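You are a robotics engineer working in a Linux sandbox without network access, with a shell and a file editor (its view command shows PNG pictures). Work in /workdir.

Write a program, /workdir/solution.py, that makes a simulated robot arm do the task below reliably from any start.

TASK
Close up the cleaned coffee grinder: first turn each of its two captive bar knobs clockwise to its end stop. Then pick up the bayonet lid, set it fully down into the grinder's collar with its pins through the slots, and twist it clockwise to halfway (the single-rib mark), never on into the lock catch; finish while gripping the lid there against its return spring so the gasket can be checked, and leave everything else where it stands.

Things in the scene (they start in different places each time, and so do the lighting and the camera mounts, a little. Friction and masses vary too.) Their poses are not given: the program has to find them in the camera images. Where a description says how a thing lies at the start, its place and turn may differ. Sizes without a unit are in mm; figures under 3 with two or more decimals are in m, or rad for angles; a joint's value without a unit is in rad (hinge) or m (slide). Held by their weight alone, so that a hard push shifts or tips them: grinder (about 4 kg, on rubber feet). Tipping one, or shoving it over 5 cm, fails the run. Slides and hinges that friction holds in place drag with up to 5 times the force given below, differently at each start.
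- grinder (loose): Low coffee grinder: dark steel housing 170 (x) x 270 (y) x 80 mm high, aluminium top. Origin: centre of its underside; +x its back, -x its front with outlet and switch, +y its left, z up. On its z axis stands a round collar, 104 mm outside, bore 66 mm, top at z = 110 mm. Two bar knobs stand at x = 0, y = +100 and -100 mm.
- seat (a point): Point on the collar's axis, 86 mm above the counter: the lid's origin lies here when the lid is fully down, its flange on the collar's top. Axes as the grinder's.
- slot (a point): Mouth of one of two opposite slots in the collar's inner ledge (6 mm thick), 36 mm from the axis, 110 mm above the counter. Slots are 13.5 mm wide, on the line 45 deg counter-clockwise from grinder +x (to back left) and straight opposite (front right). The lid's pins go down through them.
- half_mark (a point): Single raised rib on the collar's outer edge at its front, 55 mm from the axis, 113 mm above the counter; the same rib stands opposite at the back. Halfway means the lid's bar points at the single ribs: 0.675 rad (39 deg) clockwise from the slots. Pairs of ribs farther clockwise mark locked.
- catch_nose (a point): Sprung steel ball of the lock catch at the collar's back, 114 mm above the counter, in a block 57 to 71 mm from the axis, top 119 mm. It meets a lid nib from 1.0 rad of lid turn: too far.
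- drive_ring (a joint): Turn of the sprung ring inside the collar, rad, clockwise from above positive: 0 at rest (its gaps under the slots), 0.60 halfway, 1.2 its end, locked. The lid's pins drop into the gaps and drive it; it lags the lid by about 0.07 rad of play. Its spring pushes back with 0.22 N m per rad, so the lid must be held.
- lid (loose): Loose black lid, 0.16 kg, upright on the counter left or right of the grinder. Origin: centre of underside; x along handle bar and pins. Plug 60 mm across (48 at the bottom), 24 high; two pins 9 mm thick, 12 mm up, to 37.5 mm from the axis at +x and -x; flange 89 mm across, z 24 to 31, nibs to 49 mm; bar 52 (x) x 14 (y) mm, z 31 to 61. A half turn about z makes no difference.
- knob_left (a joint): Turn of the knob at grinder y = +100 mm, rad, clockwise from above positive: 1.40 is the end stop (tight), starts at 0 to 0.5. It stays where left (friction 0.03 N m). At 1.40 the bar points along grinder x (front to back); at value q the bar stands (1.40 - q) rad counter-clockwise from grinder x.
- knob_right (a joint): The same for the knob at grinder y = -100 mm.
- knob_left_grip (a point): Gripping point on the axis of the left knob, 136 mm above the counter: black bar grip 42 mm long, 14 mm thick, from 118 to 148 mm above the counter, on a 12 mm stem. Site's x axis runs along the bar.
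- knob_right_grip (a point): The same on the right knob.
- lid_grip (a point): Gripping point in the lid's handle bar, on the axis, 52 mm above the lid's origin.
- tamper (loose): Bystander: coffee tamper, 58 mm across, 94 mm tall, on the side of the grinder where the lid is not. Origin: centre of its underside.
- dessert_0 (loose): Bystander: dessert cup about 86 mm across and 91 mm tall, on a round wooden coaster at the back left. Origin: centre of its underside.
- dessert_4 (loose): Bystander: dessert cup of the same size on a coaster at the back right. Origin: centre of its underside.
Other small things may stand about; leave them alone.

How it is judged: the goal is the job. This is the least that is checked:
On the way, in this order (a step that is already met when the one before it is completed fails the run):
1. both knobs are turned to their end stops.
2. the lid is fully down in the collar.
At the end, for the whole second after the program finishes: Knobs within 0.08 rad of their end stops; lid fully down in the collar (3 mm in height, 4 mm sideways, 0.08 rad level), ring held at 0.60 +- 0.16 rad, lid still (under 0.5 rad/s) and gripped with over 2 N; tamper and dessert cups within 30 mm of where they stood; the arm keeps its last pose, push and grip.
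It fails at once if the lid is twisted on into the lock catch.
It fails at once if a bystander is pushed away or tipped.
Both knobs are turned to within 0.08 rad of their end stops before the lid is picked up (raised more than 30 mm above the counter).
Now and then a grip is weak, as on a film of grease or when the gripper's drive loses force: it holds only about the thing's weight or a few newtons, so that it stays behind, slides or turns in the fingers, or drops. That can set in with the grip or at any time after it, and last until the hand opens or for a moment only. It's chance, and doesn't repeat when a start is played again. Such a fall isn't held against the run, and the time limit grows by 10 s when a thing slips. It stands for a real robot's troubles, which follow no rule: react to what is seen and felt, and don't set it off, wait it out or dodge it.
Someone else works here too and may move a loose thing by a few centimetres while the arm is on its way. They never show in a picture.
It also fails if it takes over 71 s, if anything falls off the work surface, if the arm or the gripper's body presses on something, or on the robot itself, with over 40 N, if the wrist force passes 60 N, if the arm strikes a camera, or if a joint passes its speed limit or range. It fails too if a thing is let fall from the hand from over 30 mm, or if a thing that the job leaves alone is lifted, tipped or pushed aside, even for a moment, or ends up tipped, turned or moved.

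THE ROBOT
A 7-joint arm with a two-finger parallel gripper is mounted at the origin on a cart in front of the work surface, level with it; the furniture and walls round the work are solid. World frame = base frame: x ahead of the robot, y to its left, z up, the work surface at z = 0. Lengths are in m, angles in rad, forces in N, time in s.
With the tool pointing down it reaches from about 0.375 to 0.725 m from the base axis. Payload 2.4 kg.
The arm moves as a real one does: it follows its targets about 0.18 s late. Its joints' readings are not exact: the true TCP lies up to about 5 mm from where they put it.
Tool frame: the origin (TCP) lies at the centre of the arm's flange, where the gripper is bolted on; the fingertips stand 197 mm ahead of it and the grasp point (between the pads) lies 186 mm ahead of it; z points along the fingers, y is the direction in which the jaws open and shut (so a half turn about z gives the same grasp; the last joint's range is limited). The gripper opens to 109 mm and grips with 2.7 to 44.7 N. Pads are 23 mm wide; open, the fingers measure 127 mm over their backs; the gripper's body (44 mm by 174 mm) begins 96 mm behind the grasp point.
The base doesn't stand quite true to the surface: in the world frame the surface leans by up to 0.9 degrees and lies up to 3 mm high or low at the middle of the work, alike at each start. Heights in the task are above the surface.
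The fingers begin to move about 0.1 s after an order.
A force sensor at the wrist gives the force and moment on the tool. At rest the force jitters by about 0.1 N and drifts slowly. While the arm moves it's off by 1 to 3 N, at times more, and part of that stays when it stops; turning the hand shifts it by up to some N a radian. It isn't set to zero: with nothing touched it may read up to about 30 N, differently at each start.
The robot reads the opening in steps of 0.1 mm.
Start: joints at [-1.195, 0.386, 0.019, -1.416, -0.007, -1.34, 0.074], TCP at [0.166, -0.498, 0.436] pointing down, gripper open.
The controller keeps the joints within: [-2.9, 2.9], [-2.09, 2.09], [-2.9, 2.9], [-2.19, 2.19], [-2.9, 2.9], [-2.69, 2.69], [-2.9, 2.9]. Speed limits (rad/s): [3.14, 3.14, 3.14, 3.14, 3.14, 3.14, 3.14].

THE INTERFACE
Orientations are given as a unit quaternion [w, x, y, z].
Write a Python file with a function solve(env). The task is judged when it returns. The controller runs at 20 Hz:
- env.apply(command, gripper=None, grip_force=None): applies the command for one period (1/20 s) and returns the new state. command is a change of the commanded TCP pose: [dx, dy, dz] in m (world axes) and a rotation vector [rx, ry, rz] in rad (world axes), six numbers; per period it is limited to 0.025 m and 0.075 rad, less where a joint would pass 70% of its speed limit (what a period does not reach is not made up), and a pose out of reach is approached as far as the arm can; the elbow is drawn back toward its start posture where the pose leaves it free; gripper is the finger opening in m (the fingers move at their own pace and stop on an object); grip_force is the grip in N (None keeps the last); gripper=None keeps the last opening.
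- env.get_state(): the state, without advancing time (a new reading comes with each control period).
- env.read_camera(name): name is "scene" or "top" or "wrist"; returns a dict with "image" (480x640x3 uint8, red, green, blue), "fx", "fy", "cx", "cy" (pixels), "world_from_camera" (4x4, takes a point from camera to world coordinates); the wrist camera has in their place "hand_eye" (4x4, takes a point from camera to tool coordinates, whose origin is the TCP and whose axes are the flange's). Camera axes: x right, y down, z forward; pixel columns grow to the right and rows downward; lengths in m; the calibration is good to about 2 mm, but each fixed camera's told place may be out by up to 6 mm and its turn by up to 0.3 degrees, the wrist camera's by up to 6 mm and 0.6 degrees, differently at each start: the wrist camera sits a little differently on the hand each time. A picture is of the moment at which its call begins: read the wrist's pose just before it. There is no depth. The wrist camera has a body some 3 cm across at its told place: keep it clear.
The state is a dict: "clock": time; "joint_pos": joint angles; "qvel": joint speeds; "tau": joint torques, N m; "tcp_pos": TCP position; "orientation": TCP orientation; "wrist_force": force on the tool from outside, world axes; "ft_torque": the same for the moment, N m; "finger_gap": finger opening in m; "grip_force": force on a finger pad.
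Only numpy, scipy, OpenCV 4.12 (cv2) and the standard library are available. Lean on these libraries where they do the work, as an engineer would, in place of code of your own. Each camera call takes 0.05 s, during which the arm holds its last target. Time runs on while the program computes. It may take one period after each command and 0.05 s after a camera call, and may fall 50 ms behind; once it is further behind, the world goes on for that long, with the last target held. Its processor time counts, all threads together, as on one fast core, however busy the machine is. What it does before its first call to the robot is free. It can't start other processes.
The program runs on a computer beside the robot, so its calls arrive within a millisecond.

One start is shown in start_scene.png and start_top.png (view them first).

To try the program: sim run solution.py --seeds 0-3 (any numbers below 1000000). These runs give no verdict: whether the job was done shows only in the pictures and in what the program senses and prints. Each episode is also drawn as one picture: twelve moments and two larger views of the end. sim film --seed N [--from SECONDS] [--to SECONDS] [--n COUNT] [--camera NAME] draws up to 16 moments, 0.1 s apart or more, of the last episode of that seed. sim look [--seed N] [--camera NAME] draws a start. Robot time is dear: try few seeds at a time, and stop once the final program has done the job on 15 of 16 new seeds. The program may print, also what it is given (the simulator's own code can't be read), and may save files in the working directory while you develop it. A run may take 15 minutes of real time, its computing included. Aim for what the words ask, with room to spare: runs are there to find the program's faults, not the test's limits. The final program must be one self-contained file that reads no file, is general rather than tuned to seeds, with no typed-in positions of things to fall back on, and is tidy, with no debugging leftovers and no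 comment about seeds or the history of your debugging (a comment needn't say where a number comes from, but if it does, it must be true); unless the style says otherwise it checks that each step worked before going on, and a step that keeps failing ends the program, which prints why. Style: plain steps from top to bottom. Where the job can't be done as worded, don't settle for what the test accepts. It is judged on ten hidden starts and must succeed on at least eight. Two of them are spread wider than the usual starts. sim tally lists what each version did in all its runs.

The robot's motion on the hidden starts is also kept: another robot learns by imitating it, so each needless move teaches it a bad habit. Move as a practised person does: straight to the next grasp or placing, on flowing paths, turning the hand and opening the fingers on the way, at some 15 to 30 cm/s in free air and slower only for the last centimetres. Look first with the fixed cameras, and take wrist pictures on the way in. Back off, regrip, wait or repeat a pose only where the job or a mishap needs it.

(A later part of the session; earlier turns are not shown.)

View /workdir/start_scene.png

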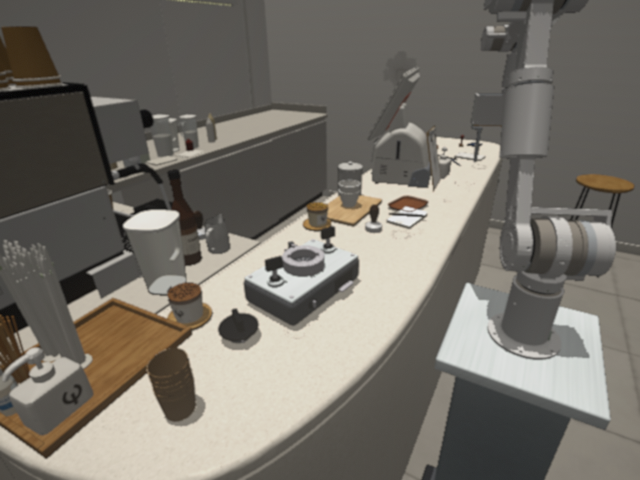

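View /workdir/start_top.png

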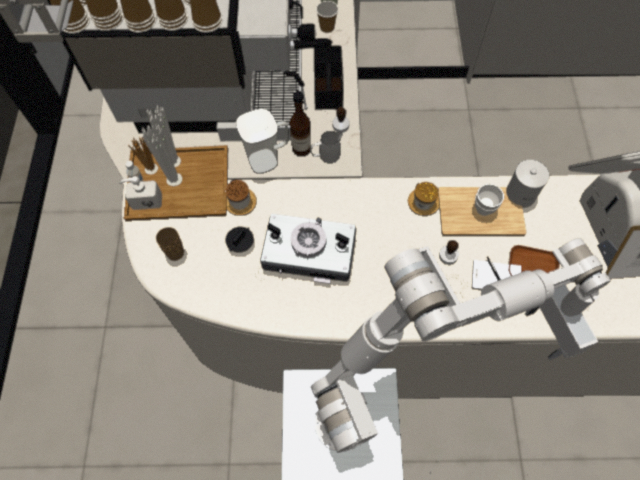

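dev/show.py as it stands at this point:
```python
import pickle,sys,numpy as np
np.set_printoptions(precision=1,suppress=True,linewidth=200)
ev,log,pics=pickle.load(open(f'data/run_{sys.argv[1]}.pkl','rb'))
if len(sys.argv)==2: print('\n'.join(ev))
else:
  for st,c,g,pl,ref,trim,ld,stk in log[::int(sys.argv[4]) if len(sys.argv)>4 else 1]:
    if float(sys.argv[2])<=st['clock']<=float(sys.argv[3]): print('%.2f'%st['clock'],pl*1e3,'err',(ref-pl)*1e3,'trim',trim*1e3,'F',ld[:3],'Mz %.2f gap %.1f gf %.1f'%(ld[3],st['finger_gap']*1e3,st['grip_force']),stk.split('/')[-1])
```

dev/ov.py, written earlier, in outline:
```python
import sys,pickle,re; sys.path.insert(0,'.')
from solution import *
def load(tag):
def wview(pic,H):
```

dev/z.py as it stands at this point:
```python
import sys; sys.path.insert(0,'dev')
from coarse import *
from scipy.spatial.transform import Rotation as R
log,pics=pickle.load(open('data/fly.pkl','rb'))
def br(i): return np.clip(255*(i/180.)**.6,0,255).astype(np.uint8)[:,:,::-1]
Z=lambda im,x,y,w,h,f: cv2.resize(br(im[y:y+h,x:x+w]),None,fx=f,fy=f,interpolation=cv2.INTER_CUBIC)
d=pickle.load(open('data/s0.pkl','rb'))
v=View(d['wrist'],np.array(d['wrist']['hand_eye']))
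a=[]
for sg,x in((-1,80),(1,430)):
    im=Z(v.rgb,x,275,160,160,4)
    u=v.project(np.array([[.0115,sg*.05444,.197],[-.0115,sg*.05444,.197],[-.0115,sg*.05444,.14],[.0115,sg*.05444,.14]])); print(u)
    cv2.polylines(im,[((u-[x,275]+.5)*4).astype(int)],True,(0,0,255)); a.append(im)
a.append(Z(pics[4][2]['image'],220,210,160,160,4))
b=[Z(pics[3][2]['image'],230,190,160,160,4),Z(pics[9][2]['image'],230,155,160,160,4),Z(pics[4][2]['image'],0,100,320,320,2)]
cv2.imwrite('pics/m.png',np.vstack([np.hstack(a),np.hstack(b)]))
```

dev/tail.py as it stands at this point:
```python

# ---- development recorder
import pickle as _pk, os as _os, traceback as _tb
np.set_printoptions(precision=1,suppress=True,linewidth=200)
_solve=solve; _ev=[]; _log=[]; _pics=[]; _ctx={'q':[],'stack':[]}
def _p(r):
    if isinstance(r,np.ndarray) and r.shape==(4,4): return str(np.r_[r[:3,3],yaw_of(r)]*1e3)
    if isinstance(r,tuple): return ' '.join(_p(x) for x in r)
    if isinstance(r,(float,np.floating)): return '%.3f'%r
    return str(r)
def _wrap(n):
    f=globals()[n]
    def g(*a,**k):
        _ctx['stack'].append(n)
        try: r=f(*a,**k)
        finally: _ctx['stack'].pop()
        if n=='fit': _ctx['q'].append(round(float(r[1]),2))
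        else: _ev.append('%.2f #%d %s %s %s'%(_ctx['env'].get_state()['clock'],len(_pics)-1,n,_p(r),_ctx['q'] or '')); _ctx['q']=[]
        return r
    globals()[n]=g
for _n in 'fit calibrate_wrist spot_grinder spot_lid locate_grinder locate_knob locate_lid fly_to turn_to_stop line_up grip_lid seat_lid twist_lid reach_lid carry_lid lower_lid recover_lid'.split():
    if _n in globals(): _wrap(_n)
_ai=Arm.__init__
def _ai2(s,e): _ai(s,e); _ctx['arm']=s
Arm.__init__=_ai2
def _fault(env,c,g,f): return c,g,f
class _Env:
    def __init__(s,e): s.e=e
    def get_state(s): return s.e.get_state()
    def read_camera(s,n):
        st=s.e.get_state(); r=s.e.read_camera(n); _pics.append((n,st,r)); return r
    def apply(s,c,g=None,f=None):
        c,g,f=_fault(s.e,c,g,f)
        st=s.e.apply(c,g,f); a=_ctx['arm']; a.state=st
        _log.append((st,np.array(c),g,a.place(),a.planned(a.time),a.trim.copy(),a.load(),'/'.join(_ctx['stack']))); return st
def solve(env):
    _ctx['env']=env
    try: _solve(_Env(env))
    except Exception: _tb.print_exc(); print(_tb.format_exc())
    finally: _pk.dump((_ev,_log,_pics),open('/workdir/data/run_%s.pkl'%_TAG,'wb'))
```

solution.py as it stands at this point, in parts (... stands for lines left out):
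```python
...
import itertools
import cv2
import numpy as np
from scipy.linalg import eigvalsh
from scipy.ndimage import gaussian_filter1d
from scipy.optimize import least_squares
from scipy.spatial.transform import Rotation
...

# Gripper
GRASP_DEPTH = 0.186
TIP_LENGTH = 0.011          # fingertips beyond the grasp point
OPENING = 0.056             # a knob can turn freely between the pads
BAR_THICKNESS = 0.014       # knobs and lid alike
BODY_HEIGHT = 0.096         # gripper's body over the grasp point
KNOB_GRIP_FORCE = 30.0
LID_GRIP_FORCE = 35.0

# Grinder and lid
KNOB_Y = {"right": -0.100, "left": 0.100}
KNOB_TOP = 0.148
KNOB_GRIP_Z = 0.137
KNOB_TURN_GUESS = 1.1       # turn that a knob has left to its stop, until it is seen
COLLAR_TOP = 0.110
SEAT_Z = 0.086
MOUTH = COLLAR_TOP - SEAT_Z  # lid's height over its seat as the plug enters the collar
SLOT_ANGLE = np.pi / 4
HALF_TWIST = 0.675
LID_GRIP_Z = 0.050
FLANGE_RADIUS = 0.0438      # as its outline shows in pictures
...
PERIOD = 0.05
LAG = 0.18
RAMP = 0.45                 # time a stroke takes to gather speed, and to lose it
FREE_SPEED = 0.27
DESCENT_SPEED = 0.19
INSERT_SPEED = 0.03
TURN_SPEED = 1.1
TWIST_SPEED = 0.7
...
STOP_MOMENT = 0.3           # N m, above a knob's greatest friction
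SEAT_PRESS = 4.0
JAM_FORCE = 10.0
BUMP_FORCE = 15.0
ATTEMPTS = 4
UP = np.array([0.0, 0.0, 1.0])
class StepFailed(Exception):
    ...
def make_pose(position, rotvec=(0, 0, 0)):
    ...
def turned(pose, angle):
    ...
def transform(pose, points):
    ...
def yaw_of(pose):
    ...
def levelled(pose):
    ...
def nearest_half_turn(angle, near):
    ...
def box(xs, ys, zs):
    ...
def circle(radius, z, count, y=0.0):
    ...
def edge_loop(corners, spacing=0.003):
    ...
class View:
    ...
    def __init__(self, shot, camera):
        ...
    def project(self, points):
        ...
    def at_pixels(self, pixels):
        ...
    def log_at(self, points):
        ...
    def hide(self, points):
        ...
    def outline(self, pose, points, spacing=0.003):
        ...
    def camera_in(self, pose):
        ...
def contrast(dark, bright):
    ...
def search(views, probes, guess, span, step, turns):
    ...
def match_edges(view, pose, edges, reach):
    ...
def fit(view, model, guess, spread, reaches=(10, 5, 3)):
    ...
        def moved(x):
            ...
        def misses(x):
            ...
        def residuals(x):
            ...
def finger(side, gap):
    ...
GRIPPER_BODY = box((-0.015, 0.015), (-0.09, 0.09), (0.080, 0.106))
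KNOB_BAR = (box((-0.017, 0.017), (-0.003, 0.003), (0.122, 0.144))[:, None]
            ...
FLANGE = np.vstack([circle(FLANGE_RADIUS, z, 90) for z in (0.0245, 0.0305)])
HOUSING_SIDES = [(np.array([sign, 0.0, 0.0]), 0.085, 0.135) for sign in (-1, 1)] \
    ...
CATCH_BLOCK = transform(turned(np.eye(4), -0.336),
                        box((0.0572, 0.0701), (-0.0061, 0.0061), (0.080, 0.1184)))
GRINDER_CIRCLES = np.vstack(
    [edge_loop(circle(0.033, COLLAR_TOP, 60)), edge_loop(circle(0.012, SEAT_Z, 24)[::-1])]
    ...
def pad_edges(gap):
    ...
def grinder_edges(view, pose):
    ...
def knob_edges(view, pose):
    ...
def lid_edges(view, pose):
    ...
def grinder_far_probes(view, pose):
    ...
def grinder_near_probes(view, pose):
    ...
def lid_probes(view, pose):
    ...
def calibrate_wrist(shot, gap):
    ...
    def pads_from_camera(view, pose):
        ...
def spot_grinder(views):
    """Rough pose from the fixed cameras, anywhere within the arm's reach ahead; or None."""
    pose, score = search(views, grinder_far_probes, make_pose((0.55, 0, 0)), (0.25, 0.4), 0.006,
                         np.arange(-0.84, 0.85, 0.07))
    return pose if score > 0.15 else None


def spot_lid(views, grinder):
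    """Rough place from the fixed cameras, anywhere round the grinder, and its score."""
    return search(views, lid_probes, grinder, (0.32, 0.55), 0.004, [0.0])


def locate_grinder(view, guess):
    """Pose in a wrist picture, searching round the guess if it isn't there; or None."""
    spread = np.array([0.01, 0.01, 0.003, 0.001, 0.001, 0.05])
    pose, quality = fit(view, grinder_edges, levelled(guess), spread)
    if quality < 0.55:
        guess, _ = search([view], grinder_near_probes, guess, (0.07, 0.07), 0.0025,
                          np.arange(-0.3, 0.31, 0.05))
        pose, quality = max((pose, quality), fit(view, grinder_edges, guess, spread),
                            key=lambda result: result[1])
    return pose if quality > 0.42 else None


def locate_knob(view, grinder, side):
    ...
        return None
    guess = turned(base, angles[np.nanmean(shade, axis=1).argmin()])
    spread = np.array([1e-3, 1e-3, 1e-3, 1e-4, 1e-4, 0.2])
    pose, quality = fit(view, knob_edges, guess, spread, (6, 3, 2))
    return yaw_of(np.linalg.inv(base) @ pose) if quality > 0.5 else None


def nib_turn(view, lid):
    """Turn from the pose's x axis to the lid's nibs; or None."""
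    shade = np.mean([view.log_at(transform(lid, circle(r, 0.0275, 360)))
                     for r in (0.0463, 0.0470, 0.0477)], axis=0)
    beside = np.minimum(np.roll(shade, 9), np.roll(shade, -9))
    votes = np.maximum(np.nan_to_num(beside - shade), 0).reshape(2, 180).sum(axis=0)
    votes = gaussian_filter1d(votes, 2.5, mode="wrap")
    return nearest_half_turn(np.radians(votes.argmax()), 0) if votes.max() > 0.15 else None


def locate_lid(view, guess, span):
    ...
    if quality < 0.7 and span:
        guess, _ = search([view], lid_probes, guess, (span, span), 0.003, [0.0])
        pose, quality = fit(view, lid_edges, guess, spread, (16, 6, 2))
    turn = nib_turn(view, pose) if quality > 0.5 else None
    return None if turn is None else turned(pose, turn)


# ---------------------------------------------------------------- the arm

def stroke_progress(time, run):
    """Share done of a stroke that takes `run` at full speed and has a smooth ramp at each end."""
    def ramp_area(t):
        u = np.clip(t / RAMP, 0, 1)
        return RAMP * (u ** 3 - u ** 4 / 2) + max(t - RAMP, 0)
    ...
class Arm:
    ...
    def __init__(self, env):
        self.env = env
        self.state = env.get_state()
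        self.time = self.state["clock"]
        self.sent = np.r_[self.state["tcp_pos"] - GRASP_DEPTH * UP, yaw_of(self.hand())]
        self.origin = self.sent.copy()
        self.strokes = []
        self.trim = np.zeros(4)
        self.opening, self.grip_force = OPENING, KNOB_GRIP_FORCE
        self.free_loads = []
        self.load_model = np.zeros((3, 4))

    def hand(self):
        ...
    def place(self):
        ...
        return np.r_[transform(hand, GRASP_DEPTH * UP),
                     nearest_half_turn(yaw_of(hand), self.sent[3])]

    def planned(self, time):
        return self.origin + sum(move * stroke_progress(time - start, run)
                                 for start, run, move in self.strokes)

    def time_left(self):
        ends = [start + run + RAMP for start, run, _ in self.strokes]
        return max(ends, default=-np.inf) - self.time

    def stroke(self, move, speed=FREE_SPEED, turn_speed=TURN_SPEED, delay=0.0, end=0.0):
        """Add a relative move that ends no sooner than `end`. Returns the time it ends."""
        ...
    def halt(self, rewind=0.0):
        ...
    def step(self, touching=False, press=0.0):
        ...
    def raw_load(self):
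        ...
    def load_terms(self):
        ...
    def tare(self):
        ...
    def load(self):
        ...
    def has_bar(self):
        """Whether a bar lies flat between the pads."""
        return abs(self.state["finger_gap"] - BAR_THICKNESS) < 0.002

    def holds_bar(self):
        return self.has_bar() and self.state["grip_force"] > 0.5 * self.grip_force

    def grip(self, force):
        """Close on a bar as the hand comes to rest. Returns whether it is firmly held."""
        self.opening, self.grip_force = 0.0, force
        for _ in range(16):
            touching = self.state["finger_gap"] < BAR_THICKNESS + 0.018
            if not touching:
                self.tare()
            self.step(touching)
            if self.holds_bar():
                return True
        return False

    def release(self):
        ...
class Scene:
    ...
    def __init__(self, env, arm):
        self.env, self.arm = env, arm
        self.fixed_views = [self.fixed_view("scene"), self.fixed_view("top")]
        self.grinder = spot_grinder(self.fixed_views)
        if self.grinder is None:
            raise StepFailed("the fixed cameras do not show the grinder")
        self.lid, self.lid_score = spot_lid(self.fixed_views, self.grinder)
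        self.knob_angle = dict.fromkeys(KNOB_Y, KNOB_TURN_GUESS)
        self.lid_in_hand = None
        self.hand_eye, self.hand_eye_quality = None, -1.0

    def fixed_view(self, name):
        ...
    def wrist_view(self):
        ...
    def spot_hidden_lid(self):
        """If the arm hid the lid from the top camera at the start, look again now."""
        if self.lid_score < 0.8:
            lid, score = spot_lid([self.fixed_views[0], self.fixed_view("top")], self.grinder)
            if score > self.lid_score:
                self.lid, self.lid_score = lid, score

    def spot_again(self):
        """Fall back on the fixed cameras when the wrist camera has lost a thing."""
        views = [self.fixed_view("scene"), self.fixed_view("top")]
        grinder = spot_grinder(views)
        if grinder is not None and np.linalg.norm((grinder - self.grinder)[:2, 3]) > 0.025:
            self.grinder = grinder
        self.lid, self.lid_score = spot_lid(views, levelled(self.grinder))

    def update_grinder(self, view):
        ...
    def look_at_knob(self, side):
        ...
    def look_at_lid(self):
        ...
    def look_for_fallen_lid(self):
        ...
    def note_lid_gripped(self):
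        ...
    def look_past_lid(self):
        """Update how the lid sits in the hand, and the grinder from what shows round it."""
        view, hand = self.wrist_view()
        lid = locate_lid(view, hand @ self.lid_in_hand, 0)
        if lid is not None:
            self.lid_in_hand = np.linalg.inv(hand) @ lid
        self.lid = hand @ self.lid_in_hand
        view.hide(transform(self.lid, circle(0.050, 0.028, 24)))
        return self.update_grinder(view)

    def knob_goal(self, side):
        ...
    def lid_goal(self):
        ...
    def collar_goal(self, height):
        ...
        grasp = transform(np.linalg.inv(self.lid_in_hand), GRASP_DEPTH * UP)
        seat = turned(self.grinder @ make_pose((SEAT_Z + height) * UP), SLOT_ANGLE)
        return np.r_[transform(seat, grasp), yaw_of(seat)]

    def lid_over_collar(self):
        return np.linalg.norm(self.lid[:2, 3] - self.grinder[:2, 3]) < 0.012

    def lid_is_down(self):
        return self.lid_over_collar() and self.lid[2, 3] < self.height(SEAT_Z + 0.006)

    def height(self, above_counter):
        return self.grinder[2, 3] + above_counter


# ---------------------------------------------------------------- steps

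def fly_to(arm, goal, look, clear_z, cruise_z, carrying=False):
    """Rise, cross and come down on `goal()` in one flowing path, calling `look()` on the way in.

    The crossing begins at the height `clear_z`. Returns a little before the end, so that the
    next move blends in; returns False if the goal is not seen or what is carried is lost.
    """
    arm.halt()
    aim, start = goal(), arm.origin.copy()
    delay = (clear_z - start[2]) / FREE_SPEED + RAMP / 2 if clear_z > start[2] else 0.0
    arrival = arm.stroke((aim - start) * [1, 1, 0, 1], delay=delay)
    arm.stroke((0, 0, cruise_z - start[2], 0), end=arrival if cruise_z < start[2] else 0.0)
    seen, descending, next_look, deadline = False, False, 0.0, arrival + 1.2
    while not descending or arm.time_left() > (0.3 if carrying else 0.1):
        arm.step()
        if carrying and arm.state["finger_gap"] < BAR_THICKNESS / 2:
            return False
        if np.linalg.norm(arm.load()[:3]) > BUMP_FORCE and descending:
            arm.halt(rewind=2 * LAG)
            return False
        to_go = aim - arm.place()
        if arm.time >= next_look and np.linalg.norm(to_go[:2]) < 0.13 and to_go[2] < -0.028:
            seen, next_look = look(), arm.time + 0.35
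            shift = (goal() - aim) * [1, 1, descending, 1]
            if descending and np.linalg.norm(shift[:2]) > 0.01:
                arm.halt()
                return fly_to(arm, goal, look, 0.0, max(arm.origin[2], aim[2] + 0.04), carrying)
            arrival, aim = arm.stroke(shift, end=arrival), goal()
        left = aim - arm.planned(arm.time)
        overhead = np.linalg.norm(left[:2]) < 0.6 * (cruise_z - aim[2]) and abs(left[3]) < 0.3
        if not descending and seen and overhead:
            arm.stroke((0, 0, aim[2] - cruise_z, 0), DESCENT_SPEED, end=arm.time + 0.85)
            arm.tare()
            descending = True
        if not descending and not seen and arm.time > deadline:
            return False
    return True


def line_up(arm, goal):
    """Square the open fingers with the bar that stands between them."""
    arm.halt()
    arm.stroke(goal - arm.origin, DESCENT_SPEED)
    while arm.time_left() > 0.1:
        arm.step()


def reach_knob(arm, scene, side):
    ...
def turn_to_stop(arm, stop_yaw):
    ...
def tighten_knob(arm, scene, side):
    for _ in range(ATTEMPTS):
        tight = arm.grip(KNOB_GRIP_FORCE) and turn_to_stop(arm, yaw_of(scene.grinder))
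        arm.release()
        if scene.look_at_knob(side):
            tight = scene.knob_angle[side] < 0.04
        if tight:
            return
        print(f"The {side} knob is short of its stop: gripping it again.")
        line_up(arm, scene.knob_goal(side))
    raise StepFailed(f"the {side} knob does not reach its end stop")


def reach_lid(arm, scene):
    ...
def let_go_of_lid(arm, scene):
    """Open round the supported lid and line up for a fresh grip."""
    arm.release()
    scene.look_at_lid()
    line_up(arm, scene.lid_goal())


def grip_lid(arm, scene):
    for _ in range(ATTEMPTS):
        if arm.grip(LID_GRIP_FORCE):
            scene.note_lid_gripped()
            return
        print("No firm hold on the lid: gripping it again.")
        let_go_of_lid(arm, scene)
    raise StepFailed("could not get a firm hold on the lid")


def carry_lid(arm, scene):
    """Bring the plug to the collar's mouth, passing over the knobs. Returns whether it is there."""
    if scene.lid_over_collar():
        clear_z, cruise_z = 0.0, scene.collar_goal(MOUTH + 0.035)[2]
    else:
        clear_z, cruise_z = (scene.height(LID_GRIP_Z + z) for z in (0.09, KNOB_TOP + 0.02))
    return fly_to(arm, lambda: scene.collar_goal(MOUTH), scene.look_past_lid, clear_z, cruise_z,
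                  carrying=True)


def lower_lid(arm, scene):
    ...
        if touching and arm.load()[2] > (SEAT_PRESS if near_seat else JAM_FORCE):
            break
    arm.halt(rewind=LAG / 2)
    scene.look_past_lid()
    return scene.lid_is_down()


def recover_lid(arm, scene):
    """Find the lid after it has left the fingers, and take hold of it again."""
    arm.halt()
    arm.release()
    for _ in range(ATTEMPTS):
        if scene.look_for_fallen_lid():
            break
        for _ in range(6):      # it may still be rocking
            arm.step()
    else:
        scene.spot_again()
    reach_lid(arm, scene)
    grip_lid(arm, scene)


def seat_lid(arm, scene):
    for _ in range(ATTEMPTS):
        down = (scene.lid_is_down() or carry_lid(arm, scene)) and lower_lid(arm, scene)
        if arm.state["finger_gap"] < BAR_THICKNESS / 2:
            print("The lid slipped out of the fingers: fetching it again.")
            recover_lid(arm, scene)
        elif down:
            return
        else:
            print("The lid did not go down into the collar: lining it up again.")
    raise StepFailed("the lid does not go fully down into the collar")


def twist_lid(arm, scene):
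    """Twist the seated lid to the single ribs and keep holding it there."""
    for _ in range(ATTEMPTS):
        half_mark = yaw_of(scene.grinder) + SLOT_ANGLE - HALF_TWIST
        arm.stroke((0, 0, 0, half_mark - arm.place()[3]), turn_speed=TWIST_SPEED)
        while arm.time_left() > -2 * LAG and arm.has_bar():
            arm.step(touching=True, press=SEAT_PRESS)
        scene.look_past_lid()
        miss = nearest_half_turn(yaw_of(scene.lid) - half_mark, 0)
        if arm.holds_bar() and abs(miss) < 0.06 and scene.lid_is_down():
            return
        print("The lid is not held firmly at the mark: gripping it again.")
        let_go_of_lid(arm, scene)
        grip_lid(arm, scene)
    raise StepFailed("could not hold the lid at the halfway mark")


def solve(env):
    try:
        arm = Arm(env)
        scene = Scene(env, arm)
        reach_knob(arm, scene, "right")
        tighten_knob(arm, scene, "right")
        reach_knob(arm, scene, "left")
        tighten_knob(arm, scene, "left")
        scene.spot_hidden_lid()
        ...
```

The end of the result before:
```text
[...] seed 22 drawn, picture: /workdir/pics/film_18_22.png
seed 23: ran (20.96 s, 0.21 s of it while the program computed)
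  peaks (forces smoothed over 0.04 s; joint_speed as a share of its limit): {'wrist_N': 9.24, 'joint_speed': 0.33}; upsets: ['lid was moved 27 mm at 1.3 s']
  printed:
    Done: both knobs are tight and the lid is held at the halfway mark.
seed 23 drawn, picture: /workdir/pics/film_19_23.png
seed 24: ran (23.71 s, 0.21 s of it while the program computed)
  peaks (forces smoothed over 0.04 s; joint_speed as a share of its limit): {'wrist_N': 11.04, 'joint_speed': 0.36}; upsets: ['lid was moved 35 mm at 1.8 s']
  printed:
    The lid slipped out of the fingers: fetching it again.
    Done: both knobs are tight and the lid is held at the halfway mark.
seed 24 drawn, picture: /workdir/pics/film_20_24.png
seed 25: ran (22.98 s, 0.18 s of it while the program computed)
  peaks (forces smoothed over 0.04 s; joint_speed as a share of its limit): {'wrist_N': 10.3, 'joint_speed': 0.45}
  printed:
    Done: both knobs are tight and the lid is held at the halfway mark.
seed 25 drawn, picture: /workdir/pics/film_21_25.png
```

```bash
cd /workdir; python3 dev/show.py 24 | tail -42; python3 dev/show.py 24 12.5 17 2; for s in 20 21 22 23 24 25; do python3 dev/show.py $s | grep -E 'spot|None \['; done
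cat > dev/ends.py <<'E'
import sys,glob,cv2,numpy as np,os
out=[]
for s in sys.argv[1:]:
    f=max(glob.glob(f'pics/film_*_{s}.png'),key=os.path.getmtime); im=cv2.imread(f)[675:]
    im=np.hstack([im[:,:600],cv2.resize(im[110:335,720:1050],None,fx=2,fy=2)]); cv2.putText(im,s,(10,440),0,1,(0,255,255),2); out.append(cv2.resize(im,None,fx=.7,fy=.7,interpolation=cv2.INTER_AREA))
if len(out)%2: out.append(out[0]*0)
cv2.imwrite('pics/m.png',np.vstack([np.hstack(out[i:i+2]) for i in range(0,len(out),2)]))
E
python3 dev/ends.py 20 21 22 23 24 25
```

View /workdir/pics/m.png

```text
7.23 #6 locate_knob 1.287 [0.9]
7.58 #7 locate_grinder [ 588.8   22.    -1.4 -191.7] [0.86]
7.58 #7 locate_knob 1.295 [0.91]
7.93 #8 locate_grinder [ 588.8   22.2   -0.7 -190.2] [0.75]
7.93 #8 locate_knob 1.295 [0.86]
8.28 #8 fly_to True 
10.48 #8 turn_to_stop True 
10.88 #9 locate_grinder [ 588.7   21.8   -2.1 -192.9] [0.81]
10.88 #9 locate_knob 0.003 [0.88]
10.93 #10 spot_lid [ 552.7 -194.2   -2.1 -192.9] 0.530 
12.18 #11 locate_lid [ 570.9 -202.7   -4.7 -925.4] [0.0, 0.92]
12.53 #12 locate_lid [ 571.6 -202.3   -3.  -925.4] [0.84]
12.88 #13 locate_lid [ 572.1 -202.9   -3.  -925.4] [0.87]
13.23 #14 locate_lid [ 572.2 -203.1   -3.  -925.4] [0.88]
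13.58 #15 locate_lid [ 572.2 -203.2   -3.4 -925.4] [0.88]
13.93 #15 fly_to True 
13.93 #15 reach_lid None 
14.38 #15 grip_lid None 
14.88 #15 fly_to False 
14.88 #15 carry_lid False 
15.38 #16 locate_lid [ 570.5 -203.7   -3.4 -925. ] [0.87]
15.48 #17 locate_lid [ 570.5 -203.7   -3.5 -925. ] [0.89]
15.83 #18 locate_lid [ 570.6 -203.7   -3.4 -925. ] [0.87]
16.18 #18 fly_to True 
16.18 #18 reach_lid None 
16.63 #18 grip_lid None 
16.63 #18 recover_lid None 
18.28 #19 locate_lid [ 579.7 -100.9  163.3 -245.3] [0.87]
18.28 #19 locate_grinder [ 589.8   21.1   -1.  -191.2] [0.91]
18.63 #20 locate_lid [583.6 -52.3 163.6 132.9] [0.87]
18.63 #20 locate_grinder [ 589.4   21.    -0.8 -190.8] [0.81]
19.03 #21 locate_lid [ 590.5   10.6  161.9 1781.8] [0.8]
19.03 #21 locate_grinder [ 589.1   21.1   -2.2 -190.4] [0.68]
19.23 #21 fly_to True 
19.23 #21 carry_lid True 
20.53 #22 locate_lid [589.   21.9  84.  595.2] [0.9]
20.53 #22 locate_grinder [ 589.    21.2   -2.9 -191.5] [0.79]
20.53 #22 lower_lid True 
20.53 #22 seat_lid None 
22.33 #23 locate_lid [588.5  21.2  83.8 -81.6] [0.87]
22.33 #23 locate_grinder [ 589.    21.3   -1.3 -192.1] [0.48, 0.48]
22.33 #23 twist_lid None 
12.63 [ 543.8 -177.   185.2 -274.6] err [   5.8  -12.    -3.3 -140.5] trim [ 2.   1.1 -1.1  1.6] F [-1.3 -0.6  1.3] Mz -0.01 gap 56.0 gf 0.0 fly_to
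12.73 [ 547.7 -182.5  184.2 -350. ] err [   7.7  -10.4   -2.4 -202.5] trim [ 2.   1.1 -1.1  1.6] F [-0.1 -0.2  0.7] Mz -0.01 gap 56.0 gf 0.0 fly_to
12.83 [ 551.8 -187.9  184.1 -460.1] err [   8.3   -7.8   -2.3 -202.4] trim [ 2.   1.1 -1.1  1.6] F [0.8 0.1 0.2] Mz -0.01 gap 56.0 gf 0.0 fly_to
12.98 [ 558.4 -194.9  184.  -613.8] err [   7.6   -4.2   -3.7 -179.7] trim [ 2.   1.1 -1.1  1.6] F [-0.1  1.1 -0.7] Mz 0.01 gap 56.0 gf 0.0 fly_to
13.08 [ 561.9 -197.8  183.2 -715.2] err [   8.2   -3.8  -11.9 -169.6] trim [ 2.   1.1 -1.1  1.6] F [-0.2  0.7  1.1] Mz 0.00 gap 56.0 gf 0.0 fly_to
13.18 [ 566.6 -200.2  178.1 -813.2] err [   5.1   -2.4  -20.8 -105.2] trim [ 2.   1.1 -1.1  1.6] F [0.3 1.  0.6] Mz 0.01 gap 56.0 gf 0.0 fly_to
13.33 [ 572.1 -202.4  165.  -893.1] err [ -0.1  -0.5 -30.7 -32.3] trim [ 2.   1.1 -1.1  1.6] F [ 0.3 -0.1 -0.1] Mz 0.00 gap 56.0 gf 0.0 fly_to
13.43 [ 574.1 -203.6  150.  -914. ] err [ -2.    0.6 -39.4 -11.4] trim [ 1.8  1.2 -1.1  1.6] F [ 0.9 -0.2  0.3] Mz 0.01 gap 56.0 gf 0.0 fly_to
13.53 [ 574.2 -203.5  129.7 -921.9] err [ -2.    0.4 -38.1  -3.5] trim [ 1.5  1.3 -1.1  1.6] F [ 0.8  0.3 -0.2] Mz -0.01 gap 56.0 gf 0.0 fly_to
13.68 [ 573.2 -202.7  102.6 -925.3] err [ -1.   -0.4 -33.6  -0.1] trim [ 1.2  1.3 -1.1  1.4] F [ 0.2  0.6 -0.6] Mz 0.00 gap 56.0 gf 0.0 fly_to
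13.78 [ 573.5 -202.7   85.6 -926.2] err [ -1.3  -0.4 -32.2   0.8] trim [ 1.1  1.3 -1.1  1.4] F [-0.2  0.4  1.3] Mz 0.00 gap 56.0 gf 0.0 fly_to
13.88 [ 573.1 -202.5   68.7 -926.6] err [ -0.9  -0.7 -21.    1.2] trim [ 0.9  1.2 -1.1  1.6] F [ 0.1 -0.2  0.5] Mz 0.01 gap 56.0 gf 0.0 fly_to
13.98 [ 572.6 -202.7   57.2 -926.1] err [ -0.4  -0.5 -10.7   0.7] trim [ 0.7  1.1 -1.1  1.7] F [-0.1 -0.2 -1.3] Mz -0.00 gap 56.0 gf 0.0 grip_lid
14.08 [ 572.1 -203.    51.3 -925.9] err [ 0.1 -0.2 -4.7  0.5] trim [ 0.7  1.1 -1.1  1.8] F [ 0.1  0.5 -0.7] Mz 0.00 gap 52.8 gf 0.0 grip_lid
14.18 [ 571.8 -203.3   48.8 -925.8] err [ 0.4  0.1 -2.3  0.4] trim [ 0.7  1.  -1.2  1.9] F [0.6 0.5 0.2] Mz -0.00 gap 40.1 gf 0.0 grip_lid
14.28 [ 571.7 -203.5   47.7 -925.7] err [ 0.5  0.3 -1.1  0.3] trim [ 0.8  1.1 -1.5  2. ] F [-0.1  0.3 -0.1] Mz -0.01 gap 25.6 gf 0.0 grip_lid
14.38 [ 571.7 -203.4   47.  -925.7] err [ 0.5  0.2 -0.4  0.3] trim [ 0.8  1.1 -1.6  2. ] F [ 0.4 -0.   1.3] Mz -0.01 gap 13.9 gf 35.0 grip_lid
14.48 [ 571.7 -203.4   46.9 -925.6] err [0.5 0.2 0.9 0.2] trim [ 0.9  1.1 -1.6  2. ] F [-1.9  2.2 11.2] Mz -0.02 gap 13.9 gf 35.0 fly_to
14.58 [ 572.  -203.6   46.4 -924.3] err [ 0.2  0.4  8.4 -1.1] trim [ 0.9  1.2 -1.7  2. ] F [0.5 0.2 0.8] Mz -0.01 gap 13.9 gf 15.5 fly_to
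14.68 [ 571.2 -203.    48.  -925.7] err [ 1.  -0.2 22.6  0.3] trim [ 1.   1.2 -1.7  1.9] F [ 0.3  0.5 -1.9] Mz -0.00 gap 14.0 gf 9.0 fly_to
14.78 [ 569.5 -202.5   58.3 -925.5] err [ 2.7 -0.7 35.7  0.1] trim [ 1.2  1.1 -1.7  1.9] F [-0.3  0.5 -1.8] Mz -0.01 gap 13.9 gf 8.9 fly_to
14.88 [ 569.7 -202.9   77.2 -925.6] err [ 2.5 -0.3 43.7  0.2] trim [ 1.5  1.1 -1.7  2. ] F [ 0.5 -0.  -0.4] Mz -0.01 gap 5.1 gf 0.0 fly_to
14.98 [ 570.7 -203.3   99.6 -925.6] err [ 1.5  0.2 21.3  0.2] trim [ 1.7  1.  -1.7  2. ] F [-0.3  0.4  0.7] Mz -0.00 gap 0.6 gf 0.0 recover_lid
15.08 [ 571.9 -203.8  112.5 -925.7] err [0.3 0.6 8.3 0.3] trim [ 1.7  1.  -1.7  2. ] F [0.5 0.2 0.5] Mz -0.00 gap 9.8 gf 0.0 recover_lid
15.18 [ 571.7 -203.5  117.  -925.5] err [0.5 0.3 3.8 0.1] trim [ 1.7  1.  -1.7  2. ] F [ 0.7 -0.1  0.4] Mz -0.01 gap 23.8 gf 0.0 recover_lid
15.28 [ 571.1 -203.2  118.6 -925.4] err [1.1 0.  2.2 0. ] trim [ 1.7  1.  -1.7  2. ] F [0.  0.3 0.4] Mz -0.00 gap 38.4 gf 0.0 recover_lid
15.43 [ 571.7 -203.3  119.6 -925.4] err [ 0.5  0.1  1.2 -0. ] trim [ 1.7  1.  -1.7  2. ] F [-0.1  0.3 -0. ] Mz -0.00 gap 54.6 gf 0.0 fly_to
15.58 [ 572.  -203.4  120.1 -925.3] err [-0.3  0.1 -0.9  0. ] trim [ 1.8  1.1 -1.5  2. ] F [-0.1 -0.1  0.7] Mz 0.00 gap 56.0 gf 0.0 fly_to
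15.68 [ 573.  -203.9  120.1 -925.1] err [-2.   0.3 -9.7 -0. ] trim [ 1.8  1.1 -1.4  2. ] F [0.3 0.1 0.8] Mz 0.00 gap 56.0 gf 0.0 fly_to
15.78 [ 574.1 -204.5  117.  -925. ] err [ -3.5   0.8 -24.4   0. ] trim [ 1.5  1.2 -1.4  1.9] F [0.2 0.1 2.7] Mz 0.02 gap 56.0 gf 0.0 fly_to
15.93 [ 571.2 -203.9  100.1 -925. ] err [ -0.7   0.2 -29.5   0. ] trim [ 1.2  1.4 -1.4  1.9] F [-0.9 -0.   1.4] Mz 0.00 gap 56.0 gf 0.0 fly_to
16.03 [ 571.1 -204.    84.3 -925. ] err [ -0.6   0.3 -29.9  -0. ] trim [ 1.1  1.4 -1.4  1.9] F [ 0.1 -0.6  0.3] Mz 0.01 gap 56.0 gf 0.0 fly_to
16.13 [ 570.5 -203.7   67.6 -925. ] err [  0.1  -0.  -19.9  -0. ] trim [ 1.1  1.4 -1.4  1.9] F [-0.8 -1.5  0.8] Mz 0.01 gap 56.0 gf 0.0 fly_to
16.23 [ 570.1 -203.6   55.9 -925. ] err [ 0.4 -0.2 -9.3 -0.1] trim [ 1.1  1.4 -1.4  1.9] F [-0.   0.3  0.2] Mz -0.00 gap 56.0 gf 0.0 grip_lid
16.33 [ 570.1 -203.7   50.2 -925. ] err [ 0.5 -0.1 -3.6 -0. ] trim [ 1.2  1.4 -1.4  1.9] F [ 0.3  0.8 -0.8] Mz -0.01 gap 52.8 gf 0.0 grip_lid
16.43 [ 570.3 -203.7   48.  -925. ] err [ 0.3  0.  -1.4  0. ] trim [ 1.3  1.4 -1.5  1.9] F [ 0.3 -0.1  0.1] Mz 0.01 gap 40.1 gf 0.0 grip_lid
16.53 [ 570.4 -203.8   47.2 -925. ] err [ 0.2  0.  -0.6  0. ] trim [ 1.3  1.4 -1.7  1.9] F [ 0.  -0.1  0.4] Mz 0.00 gap 25.6 gf 0.0 grip_lid
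16.63 [ 570.3 -203.8   46.7 -924.9] err [ 0.2  0.1 -0.1 -0.1] trim [ 1.3  1.4 -1.8  1.9] F [-0.3  0.   1.1] Mz -0.01 gap 13.9 gf 35.0 grip_lid
16.73 [ 570.4 -203.8   46.7 -923.2] err [ 0.2  0.1  1.1 -1.9] trim [ 1.3  1.4 -1.8  1.9] F [-1.3  0.5  5.4] Mz 0.00 gap 13.9 gf 35.0 fly_to
16.83 [ 570.4 -203.9   46.7 -921.4] err [ 0.2  0.1  8.2 -3.6] trim [ 1.4  1.4 -1.8  1.6] F [-0.8  0.3  7.2] Mz 0.02 gap 13.9 gf 35.0 fly_to
16.93 [ 569.6 -203.3   47.5 -922.8] err [ 0.9 -0.4 23.1 -2.3] trim [ 1.4  1.5 -1.8  1.2] F [ 0.8 -1.3 -2.9] Mz 0.00 gap 13.9 gf 35.0 fly_to
0.16 #1 spot_grinder [526. -84.   0.  -0.] 
0.16 #1 spot_lid [470. 372.   0.  -0.] 1.000 
0.15 #1 spot_grinder [ 562.  -42.    0. -210.] 
0.15 #1 spot_lid [ 414.  318.    0. -210.] 0.999 
2.10 #2 locate_grinder None [0.0, 0.2]
11.70 #10 locate_lid None [0.88]
0.16 #1 spot_grinder [574.  18.   0.  70.] 
0.16 #1 spot_lid [566. 374.   0.  70.] 0.845 
0.10 #1 spot_grinder [ 544.   84.    0. -280.] 
0.18 #1 spot_lid [ 448. -252.    0. -280.] 0.509 
10.38 #10 spot_lid [ 450.  -243.3   -1.2 -238.9] 0.809 
0.10 #1 spot_grinder [ 586.   30.    0. -140.] 
0.18 #1 spot_lid [ 538. -182.    0. -140.] 0.542 
10.93 #10 spot_lid [ 552.7 -194.2   -2.1 -192.9] 0.530 
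0.10 #1 spot_grinder [580.  -6.   0. -70.] 
0.18 #1 spot_lid [ 492. -314.    0.  -70.] 0.645 
10.88 #10 spot_lid [ 490.4 -306.8   -2.   -84.7] 0.995
```

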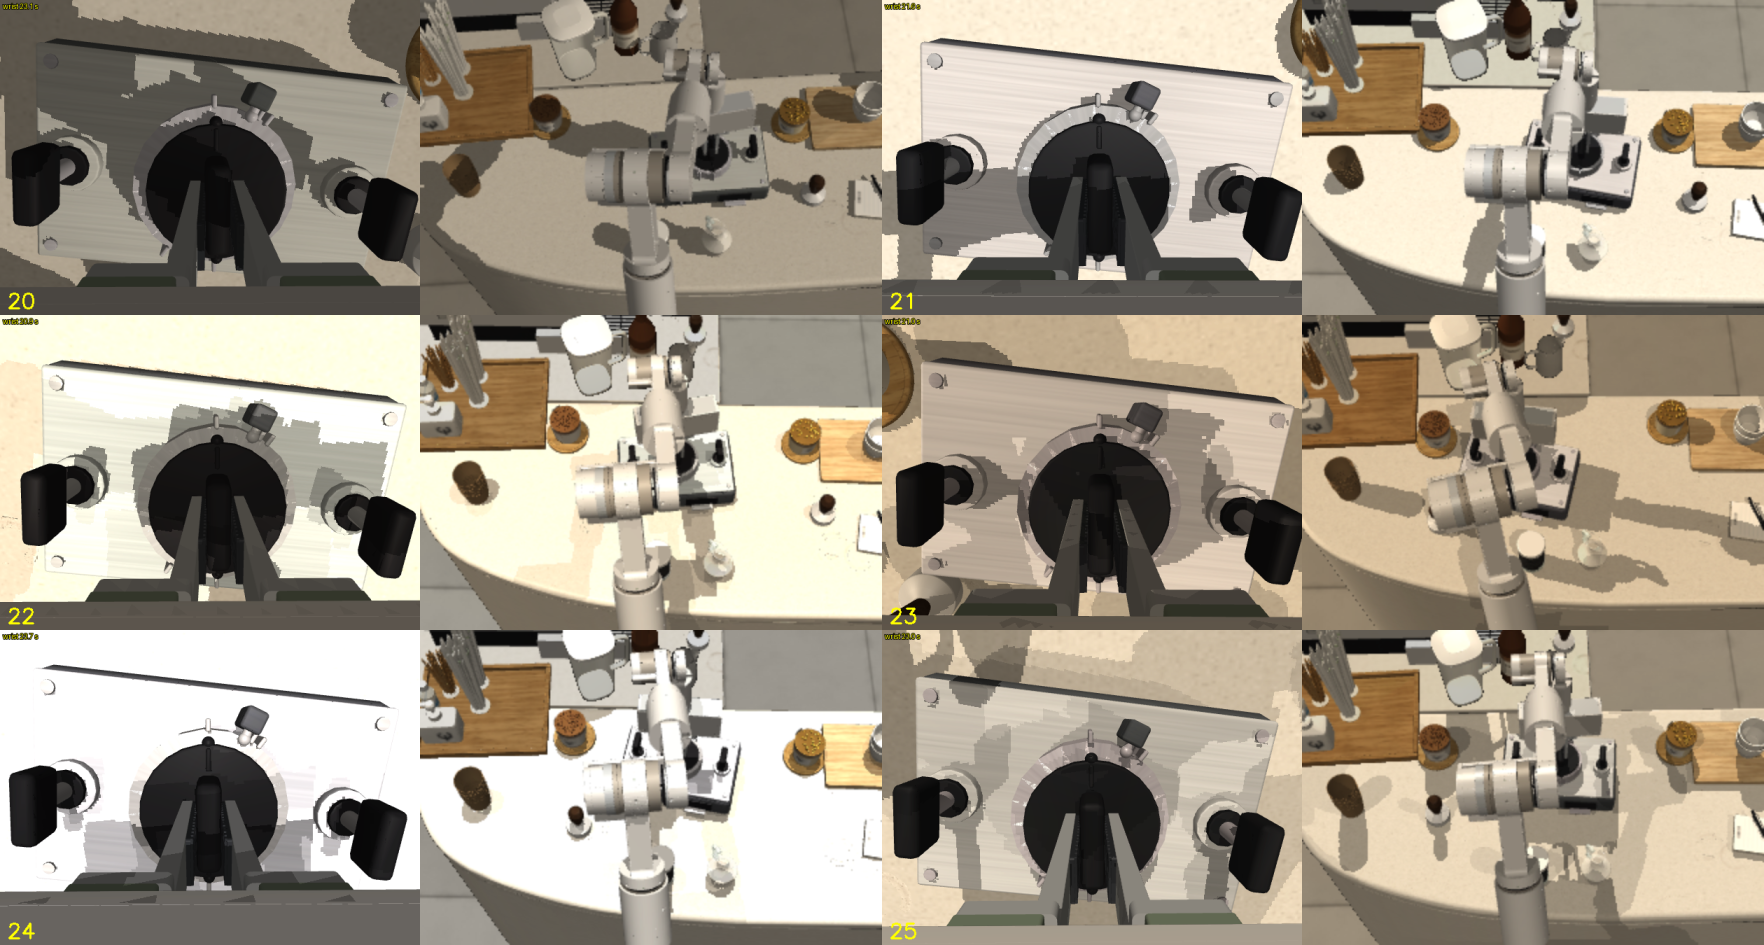

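```bash
cd /workdir; python3 - <<'E'
exec(open('dev/ed.py').read())
between("def nib_turn","# ---------------------------------------------------------------- the arm",'''def locate_flange(view, guess, span=0.0):
    """The guess moved onto the upright lid's flange, searching `span` round it; or None."""
    spread, reaches = np.array([0.01, 0.01, 0.005, 0.001, 0.001, 1e-4]), (22, 10, 5, 3)
    pose, quality = fit(view, lid_edges, levelled(guess), spread, reaches)
    if quality < 0.7 and span:
        guess, _ = search([view], lid_probes, guess, (span, span), 0.003, [0.0])
        pose, quality = fit(view, lid_edges, guess, spread, reaches)
    return pose if quality > 0.55 else None


def locate_lid(view, guess, span):
    """Pose of the upright lid in a wrist picture, turned to its nibs; or None."""
    lid = locate_flange(view, guess, span)
    if lid is None:
        return None
    shade = np.mean([view.log_at(transform(lid, circle(r, 0.0275, 360)))
                     for r in (0.0463, 0.0470, 0.0477)], axis=0)
    beside = np.minimum(np.roll(shade, 9), np.roll(shade, -9))
    bumps = gaussian_filter1d(np.clip(np.nan_to_num(beside - shade), 0, 1), 2.5, mode="wrap")
    near, far = bumps.reshape(2, 180)
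    votes = near + far + 2 * np.minimum(near, far)
    if votes.max() < 0.2:
        return None
    return turned(lid, nearest_half_turn(np.radians(votes.argmax()), 0))


''')
rep("lid = locate_lid(view, hand @ self.lid_in_hand, 0)","lid = locate_flange(view, hand @ self.lid_in_hand)")
between("def spot_lid","def locate_grinder",'''def spot_lid(views):
    """Rough place from the fixed cameras, anywhere within the arm's reach ahead; and its score."""
    return search(views, lid_probes, make_pose((0.5, 0, 0)), (0.25, 0.6), 0.004, [0.0])


''')
rep("spot_lid(self.fixed_views, self.grinder)","spot_lid(self.fixed_views)")
rep('self.fixed_view("top")], self.grinder)','self.fixed_view("top")])')
rep("spot_lid(views, levelled(self.grinder))","spot_lid(views)")
rep("KNOB_GRIP_FORCE = 30.0\nLID_GRIP_FORCE = 35.0\n","GRIP_FORCE = 32.0\nFULL_GRIP_FORCE = 44.0\n")
rep("OPENING, KNOB_GRIP_FORCE","OPENING, GRIP_FORCE")
rep("def grip(self, force)","def grip(self)"); rep("0.0, force\n","0.0, GRIP_FORCE\n")
rep("arm.grip(KNOB_GRIP_FORCE)","arm.grip()"); rep("arm.grip(LID_GRIP_FORCE)","arm.grip()")
rep('''BAR_THICKNESS) < 0.002''','''BAR_THICKNESS) < 0.0015''')
rep('''0.5 * self.grip_force
''','''0.6 * GRIP_FORCE

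    def is_empty(self):
        return self.state["finger_gap"] < BAR_THICKNESS / 2
''')
between("def fly_to","def line_up",'''def fly_to(arm, goal, look, clear_z, cruise_z, lead=0.1, abort=lambda: False):
    """Rise, cross and come down on `goal()` in one flowing path, calling `look()` on the way in.

    The crossing begins at the height `clear_z`. Returns True `lead` seconds before the end, so
    that the next move blends in; returns False on a bump, on `abort()` or if the goal is not seen.
    """
    arm.halt()
    aim, start = goal(), arm.origin.copy()
    delay = (clear_z - start[2]) / FREE_SPEED + RAMP / 2 if clear_z > start[2] else 0.0
    arrival = arm.stroke((aim - start) * [1, 1, 0, 1], delay=delay)
    arm.stroke((0, 0, cruise_z - start[2], 0), end=arrival if cruise_z < start[2] else 0.0)
    seen, descending, next_look, deadline = False, False, 0.0, arrival + 1.2
    while not descending or arm.time_left() > lead:
        arm.step()
        if descending and np.linalg.norm(arm.load()[:3]) > BUMP_FORCE:
            arm.halt(rewind=2 * LAG)
            return False
        if abort():
            arm.halt(rewind=LAG / 2)
            return False

        to_go = aim - arm.place()
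        if arm.time >= next_look and np.linalg.norm(to_go[:2]) < 0.14 and to_go[2] < -0.028:
            seen, next_look = look(), arm.time + 0.35
            shift = (goal() - aim) * [1, 1, descending, 1]
            if descending and np.linalg.norm(shift[:2]) > max(0.008, -0.15 * to_go[2]):
                # It was moved under the hand: level off and come in afresh.
                level = max(arm.planned(arm.time)[2], aim[2] + 0.04)
                return fly_to(arm, goal, look, aim[2] + 0.025, level, lead, abort)
            arm.stroke(shift * [1, 1, 1, 0], end=arrival)
            arm.stroke(shift * [0, 0, 0, 1], end=arrival)
            aim = goal()

        if not descending:
            left, drop = aim - arm.planned(arm.time), cruise_z - aim[2]
            if seen and np.linalg.norm(left[:2]) < 0.6 * drop and abs(left[3]) < 5 * drop:
                arm.stroke((0, 0, -drop, 0), DESCENT_SPEED, end=arm.time + 0.85)
                arm.tare()
                descending = True
            elif arm.time > deadline:
                return False
    return True


''')
between("def carry_lid","def recover_lid",'''def lower_to_rest(arm, rest_z):
    """Lower the lid slowly until it bears on something, which is expected at `rest_z`."""
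    end = arm.stroke((0, 0, rest_z - arm.destination()[2], 0), INSERT_SPEED)
    arm.stroke((0, 0, -0.006, 0), INSERT_SPEED / 3, delay=end - RAMP - arm.time)
    while arm.time_left() > -LAG and not arm.is_empty():
        height = arm.place()[2] - rest_z
        touching = height < MOUTH - 0.002 or arm.load()[2] > SEAT_PRESS
        if not touching:
            arm.tare()
        arm.step(touching)
        if arm.load()[2] > (SEAT_PRESS if height < 0.004 else JAM_FORCE):
            break
    arm.halt(rewind=LAG / 2)


def carry_lid(arm, scene):
    """Bring the plug over the knobs to the collar's mouth. Returns whether it is there.

    If the grip weakens, squeeze harder; and if that is on the way up, set the lid back down and
    take a fresh grip rather than carry it over the grinder.
    """
    pick = arm.place()
    from_counter = pick[2] < scene.height(COLLAR_TOP)

    def losing_lid():
        if arm.holds_bar():
            return False
        arm.grip_force = FULL_GRIP_FORCE
        return arm.is_empty() or (from_counter and np.linalg.norm((arm.place() - pick)[:2]) < 0.02)

    if scene.lid_over_collar():
        clear_z, cruise_z = (scene.collar_goal(MOUTH + z)[2] for z in (0.0, 0.035))
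    else:
        clear_z = max(pick[2] + 0.06, scene.height(LID_GRIP_Z + 0.09))
        cruise_z = scene.collar_goal(KNOB_TOP + 0.02 - SEAT_Z)[2]
    if fly_to(arm, lambda: scene.collar_goal(MOUTH), scene.look_past_lid, clear_z, cruise_z,
              lead=0.3, abort=losing_lid):
        return True
    if losing_lid() and not arm.is_empty():
        arm.stroke((pick - arm.origin) * [1, 1, 0, 1])
        arm.stroke((0, 0, min(0.0, pick[2] + 0.025 - arm.origin[2]), 0), DESCENT_SPEED)
        while arm.time_left() > 0.3 and not arm.is_empty():
            arm.step()
        lower_to_rest(arm, pick[2])
        if not arm.is_empty():
            regrip_lid(arm, scene)
    return False


def lower_lid(arm, scene):
    """Lower the lid into the collar. Returns whether it is seen to be fully down."""
    lower_to_rest(arm, scene.collar_goal(0)[2])
    scene.look_past_lid()
    return scene.lid_within(0.006)


''')
between("def seat_lid","def solve",'''def seat_lid(arm, scene):
    for _ in range(ATTEMPTS):
        at_collar = scene.lid_within(0.006) or carry_lid(arm, scene)
        down = at_collar and lower_lid(arm, scene)
        if arm.is_empty():
            print("The lid slipped out of the fingers: fetching it again.")
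            recover_lid(arm, scene)
        elif down:
            return
        elif at_collar and scene.lid_within(MOUTH):
            print("The lid stopped short in the collar: letting it settle and gripping it again.")
            regrip_lid(arm, scene)
        else:
            print("The lid did not get to the collar: trying again.")
    raise StepFailed("the lid does not go fully down into the collar")


def twist_lid(arm, scene):
    """Twist the seated lid to the single ribs and keep holding it there."""
    for _ in range(ATTEMPTS):
        half_mark = yaw_of(scene.grinder) + SLOT_ANGLE - HALF_TWIST
        arm.stroke((0, 0, 0, half_mark - arm.place()[3]), turn_speed=TWIST_SPEED)
        while arm.time_left() > -2 * LAG and arm.has_bar() and arm.load()[3] < JAM_MOMENT:
            arm.step(touching=True, press=SEAT_PRESS)
        scene.look_past_lid()
        if arm.holds_bar() and abs(arm.place()[3] - half_mark) < 0.03 and scene.lid_within(0.006):
            return
        print("The lid is not held firmly at the mark: gripping it again.")
        regrip_lid(arm, scene)
        seat_lid(arm, scene)
    raise StepFailed("could not hold the lid at the halfway mark")


''')
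rep('''def lower_to_rest''','''def regrip_lid(arm, scene):
    scene.lid = arm.hand() @ scene.lid_in_hand
    let_go_of_lid(arm, scene)
    grip_lid(arm, scene)


def lower_to_rest''')
rep('''    def lid_is_down(self):
        return self.lid_over_collar() and self.lid[2, 3] < self.height(SEAT_Z + 0.006)''','''    def lid_within(self, height):
        """Whether the lid is in the collar, less than `height` over its seat."""
        return self.lid_over_collar() and self.lid[2, 3] < self.height(SEAT_Z + height)''')
rep('''    def time_left(self):''','''    def destination(self):
        return self.origin + sum(move for _, _, move in self.strokes)

    def time_left(self):''')
rep('''    arm.halt()
    arm.release()
''','''    arm.release()
''')
save()
E
sed -i 's/locate_knob locate_lid/locate_knob locate_flange locate_lid regrip_lid/' dev/tail.py
cat > dev/lidtest.py <<'E'
import sys,time; sys.path.insert(0,'dev')
from ov import *
import solution as S
np.set_printoptions(precision=1,suppress=True,linewidth=200)
for tag in sys.argv[1:]:
    ev,log,pics,H,g=load(tag)
    F=[View(p,p['world_from_camera']) for n,s,p in pics if n!='wrist']
    res=[]
    for V in ([F[:2]]+([[F[0],F[2]]] if len(F)>2 else [])):
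        l,sc=spot_lid(V); o=[search(V,lid_probes,make_pose((x,y,0)),(.05,.05),.004,[0.]) for x in np.arange(.3,.71,.1) for y in np.arange(-.55,.56,.1)]
        p,s2=max((r for r in o if np.linalg.norm((r[0]-l)[:2,3])>.07),key=lambda r:r[1]); res.append('%s %.2f / %s %.2f'%(l[:2,3]*1e3,sc,p[:2,3]*1e3,s2))
    print(tag,res)
    L=[(int(m.group(1)),np.array(m.group(2).split(),float)/1e3) for e in ev if (m:=re.search(r'#(\d+) locate_(?:lid|flange) \[(.*?)\]',e))]
    ys=[];zs=[]
    for i,p in dict(L).items():
        _,s,shot=pics[i]; hand=make_pose(s['tcp_pos'],Rotation.from_quat(s['orientation'],scalar_first=True).as_rotvec()); v=View(shot,hand@H); gap=s['finger_gap']
        for b in(finger(-1,gap),finger(1,gap),GRIPPER_BODY): v.hide(transform(hand,b))
        if gap>.03: l=locate_lid(v,make_pose(p[:3]+[.04,-.04,0]),.09); ys.append(None if l is None else round(yaw_of(l),2).item())
        else: l=locate_flange(v,make_pose(p[:3]+[0,0,.02],p[3]*UP)); zs.append(None if l is None else round((l[2,3]-p[2])*1e3,1).item())
    print('    ',ys,zs)
E
OPENBLAS_NUM_THREADS=1 python3 dev/lidtest.py 0 2 6 11 14 20 21 22 23 24 25
```

```text
0 ['[472. 268.] 0.98 / [540.  14.] 0.42']
     [0.54, 0.52, 0.52, 0.52, 0.52] [3.6, 3.7, 3.8, 3.7]
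2 ['[328.  28.] 0.50 / [584.   6.] 0.51', '[ 452. -268.] 0.83 / [332.  26.] 0.48']
     [0.59, 0.59, 0.59, 0.59, 0.59] [0.6, 0.6, 0.6, 0.6, 0.6]
6 ['[ 436. -172.] 0.53 / [680.  62.] 0.38', '[ 436. -172.] 0.98 / [556. -94.] 0.38']
     [1.34, 1.34, 1.34, 1.34, 1.34, 1.34, 1.34] [0.8, 0.8, 0.8, 0.8, 0.8]
11 ['[400. 204.] 0.99 / [ 344. -190.] 0.34']
     [1.17, 1.15, 1.15, 1.15, 1.15, 1.15, 1.15] [1.0, 1.0, 1.0, 1.0, 1.0, 0.9]
14 ['[ 440. -244.] 0.46 / [528. 514.] 0.40', '[ 440. -248.] 0.93 / [528. 514.] 0.40']
     [1.2, 1.2, 1.2, 1.2, 1.2, 1.2] [0.8, 0.8, 0.8, 0.8, 0.8]
20 ['[472. 372.] 1.00 / [344.  -2.] 0.40']
     [-1.48, -1.48, -1.48, -1.48, -1.48, -1.48, -1.48] [-0.0, -0.0, -0.0, -0.1, 0.0]
21 ['[416. 316.] 0.94 / [472. -86.] 0.49']
     [-0.82, -0.82, -0.82, -0.82, -0.82] [0.0, 0.0, -0.0, 0.0, 0.1]
22 ['[576. 376.] 0.75 / [ 696. -598.] 0.38']
     [-0.44, -0.44, -0.42, -0.42, -0.42] [0.0, 0.1, 0.1, 0.0, 0.1]
23 ['[ 448. -248.] 0.51 / [316.  46.] 0.47', '[ 452. -252.] 0.75 / [316.  46.] 0.46']
     [-0.28, -0.28, -0.28] [0.1, 0.1, 0.1, 0.0, 0.0]
24 ['[ 536. -180.] 0.49 / [ 684. -578.] 0.47', '[ 556. -192.] 0.52 / [ 684. -578.] 0.47']
     [-0.93, -0.93, -0.93, -0.93, -0.93, -0.93, -0.93, -0.93] [0.1, 0.0, 0.1, 0.1, 0.1]
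25 ['[ 492. -312.] 0.61 / [524. 114.] 0.36', '[ 492. -308.] 0.90 / [524. 114.] 0.34']
     [-1.34, -1.34, -1.34, -1.34, -1.34, -1.34, -1.34, -1.34] [0.1, 0.3, 0.1, 0.1, 0.2]
```

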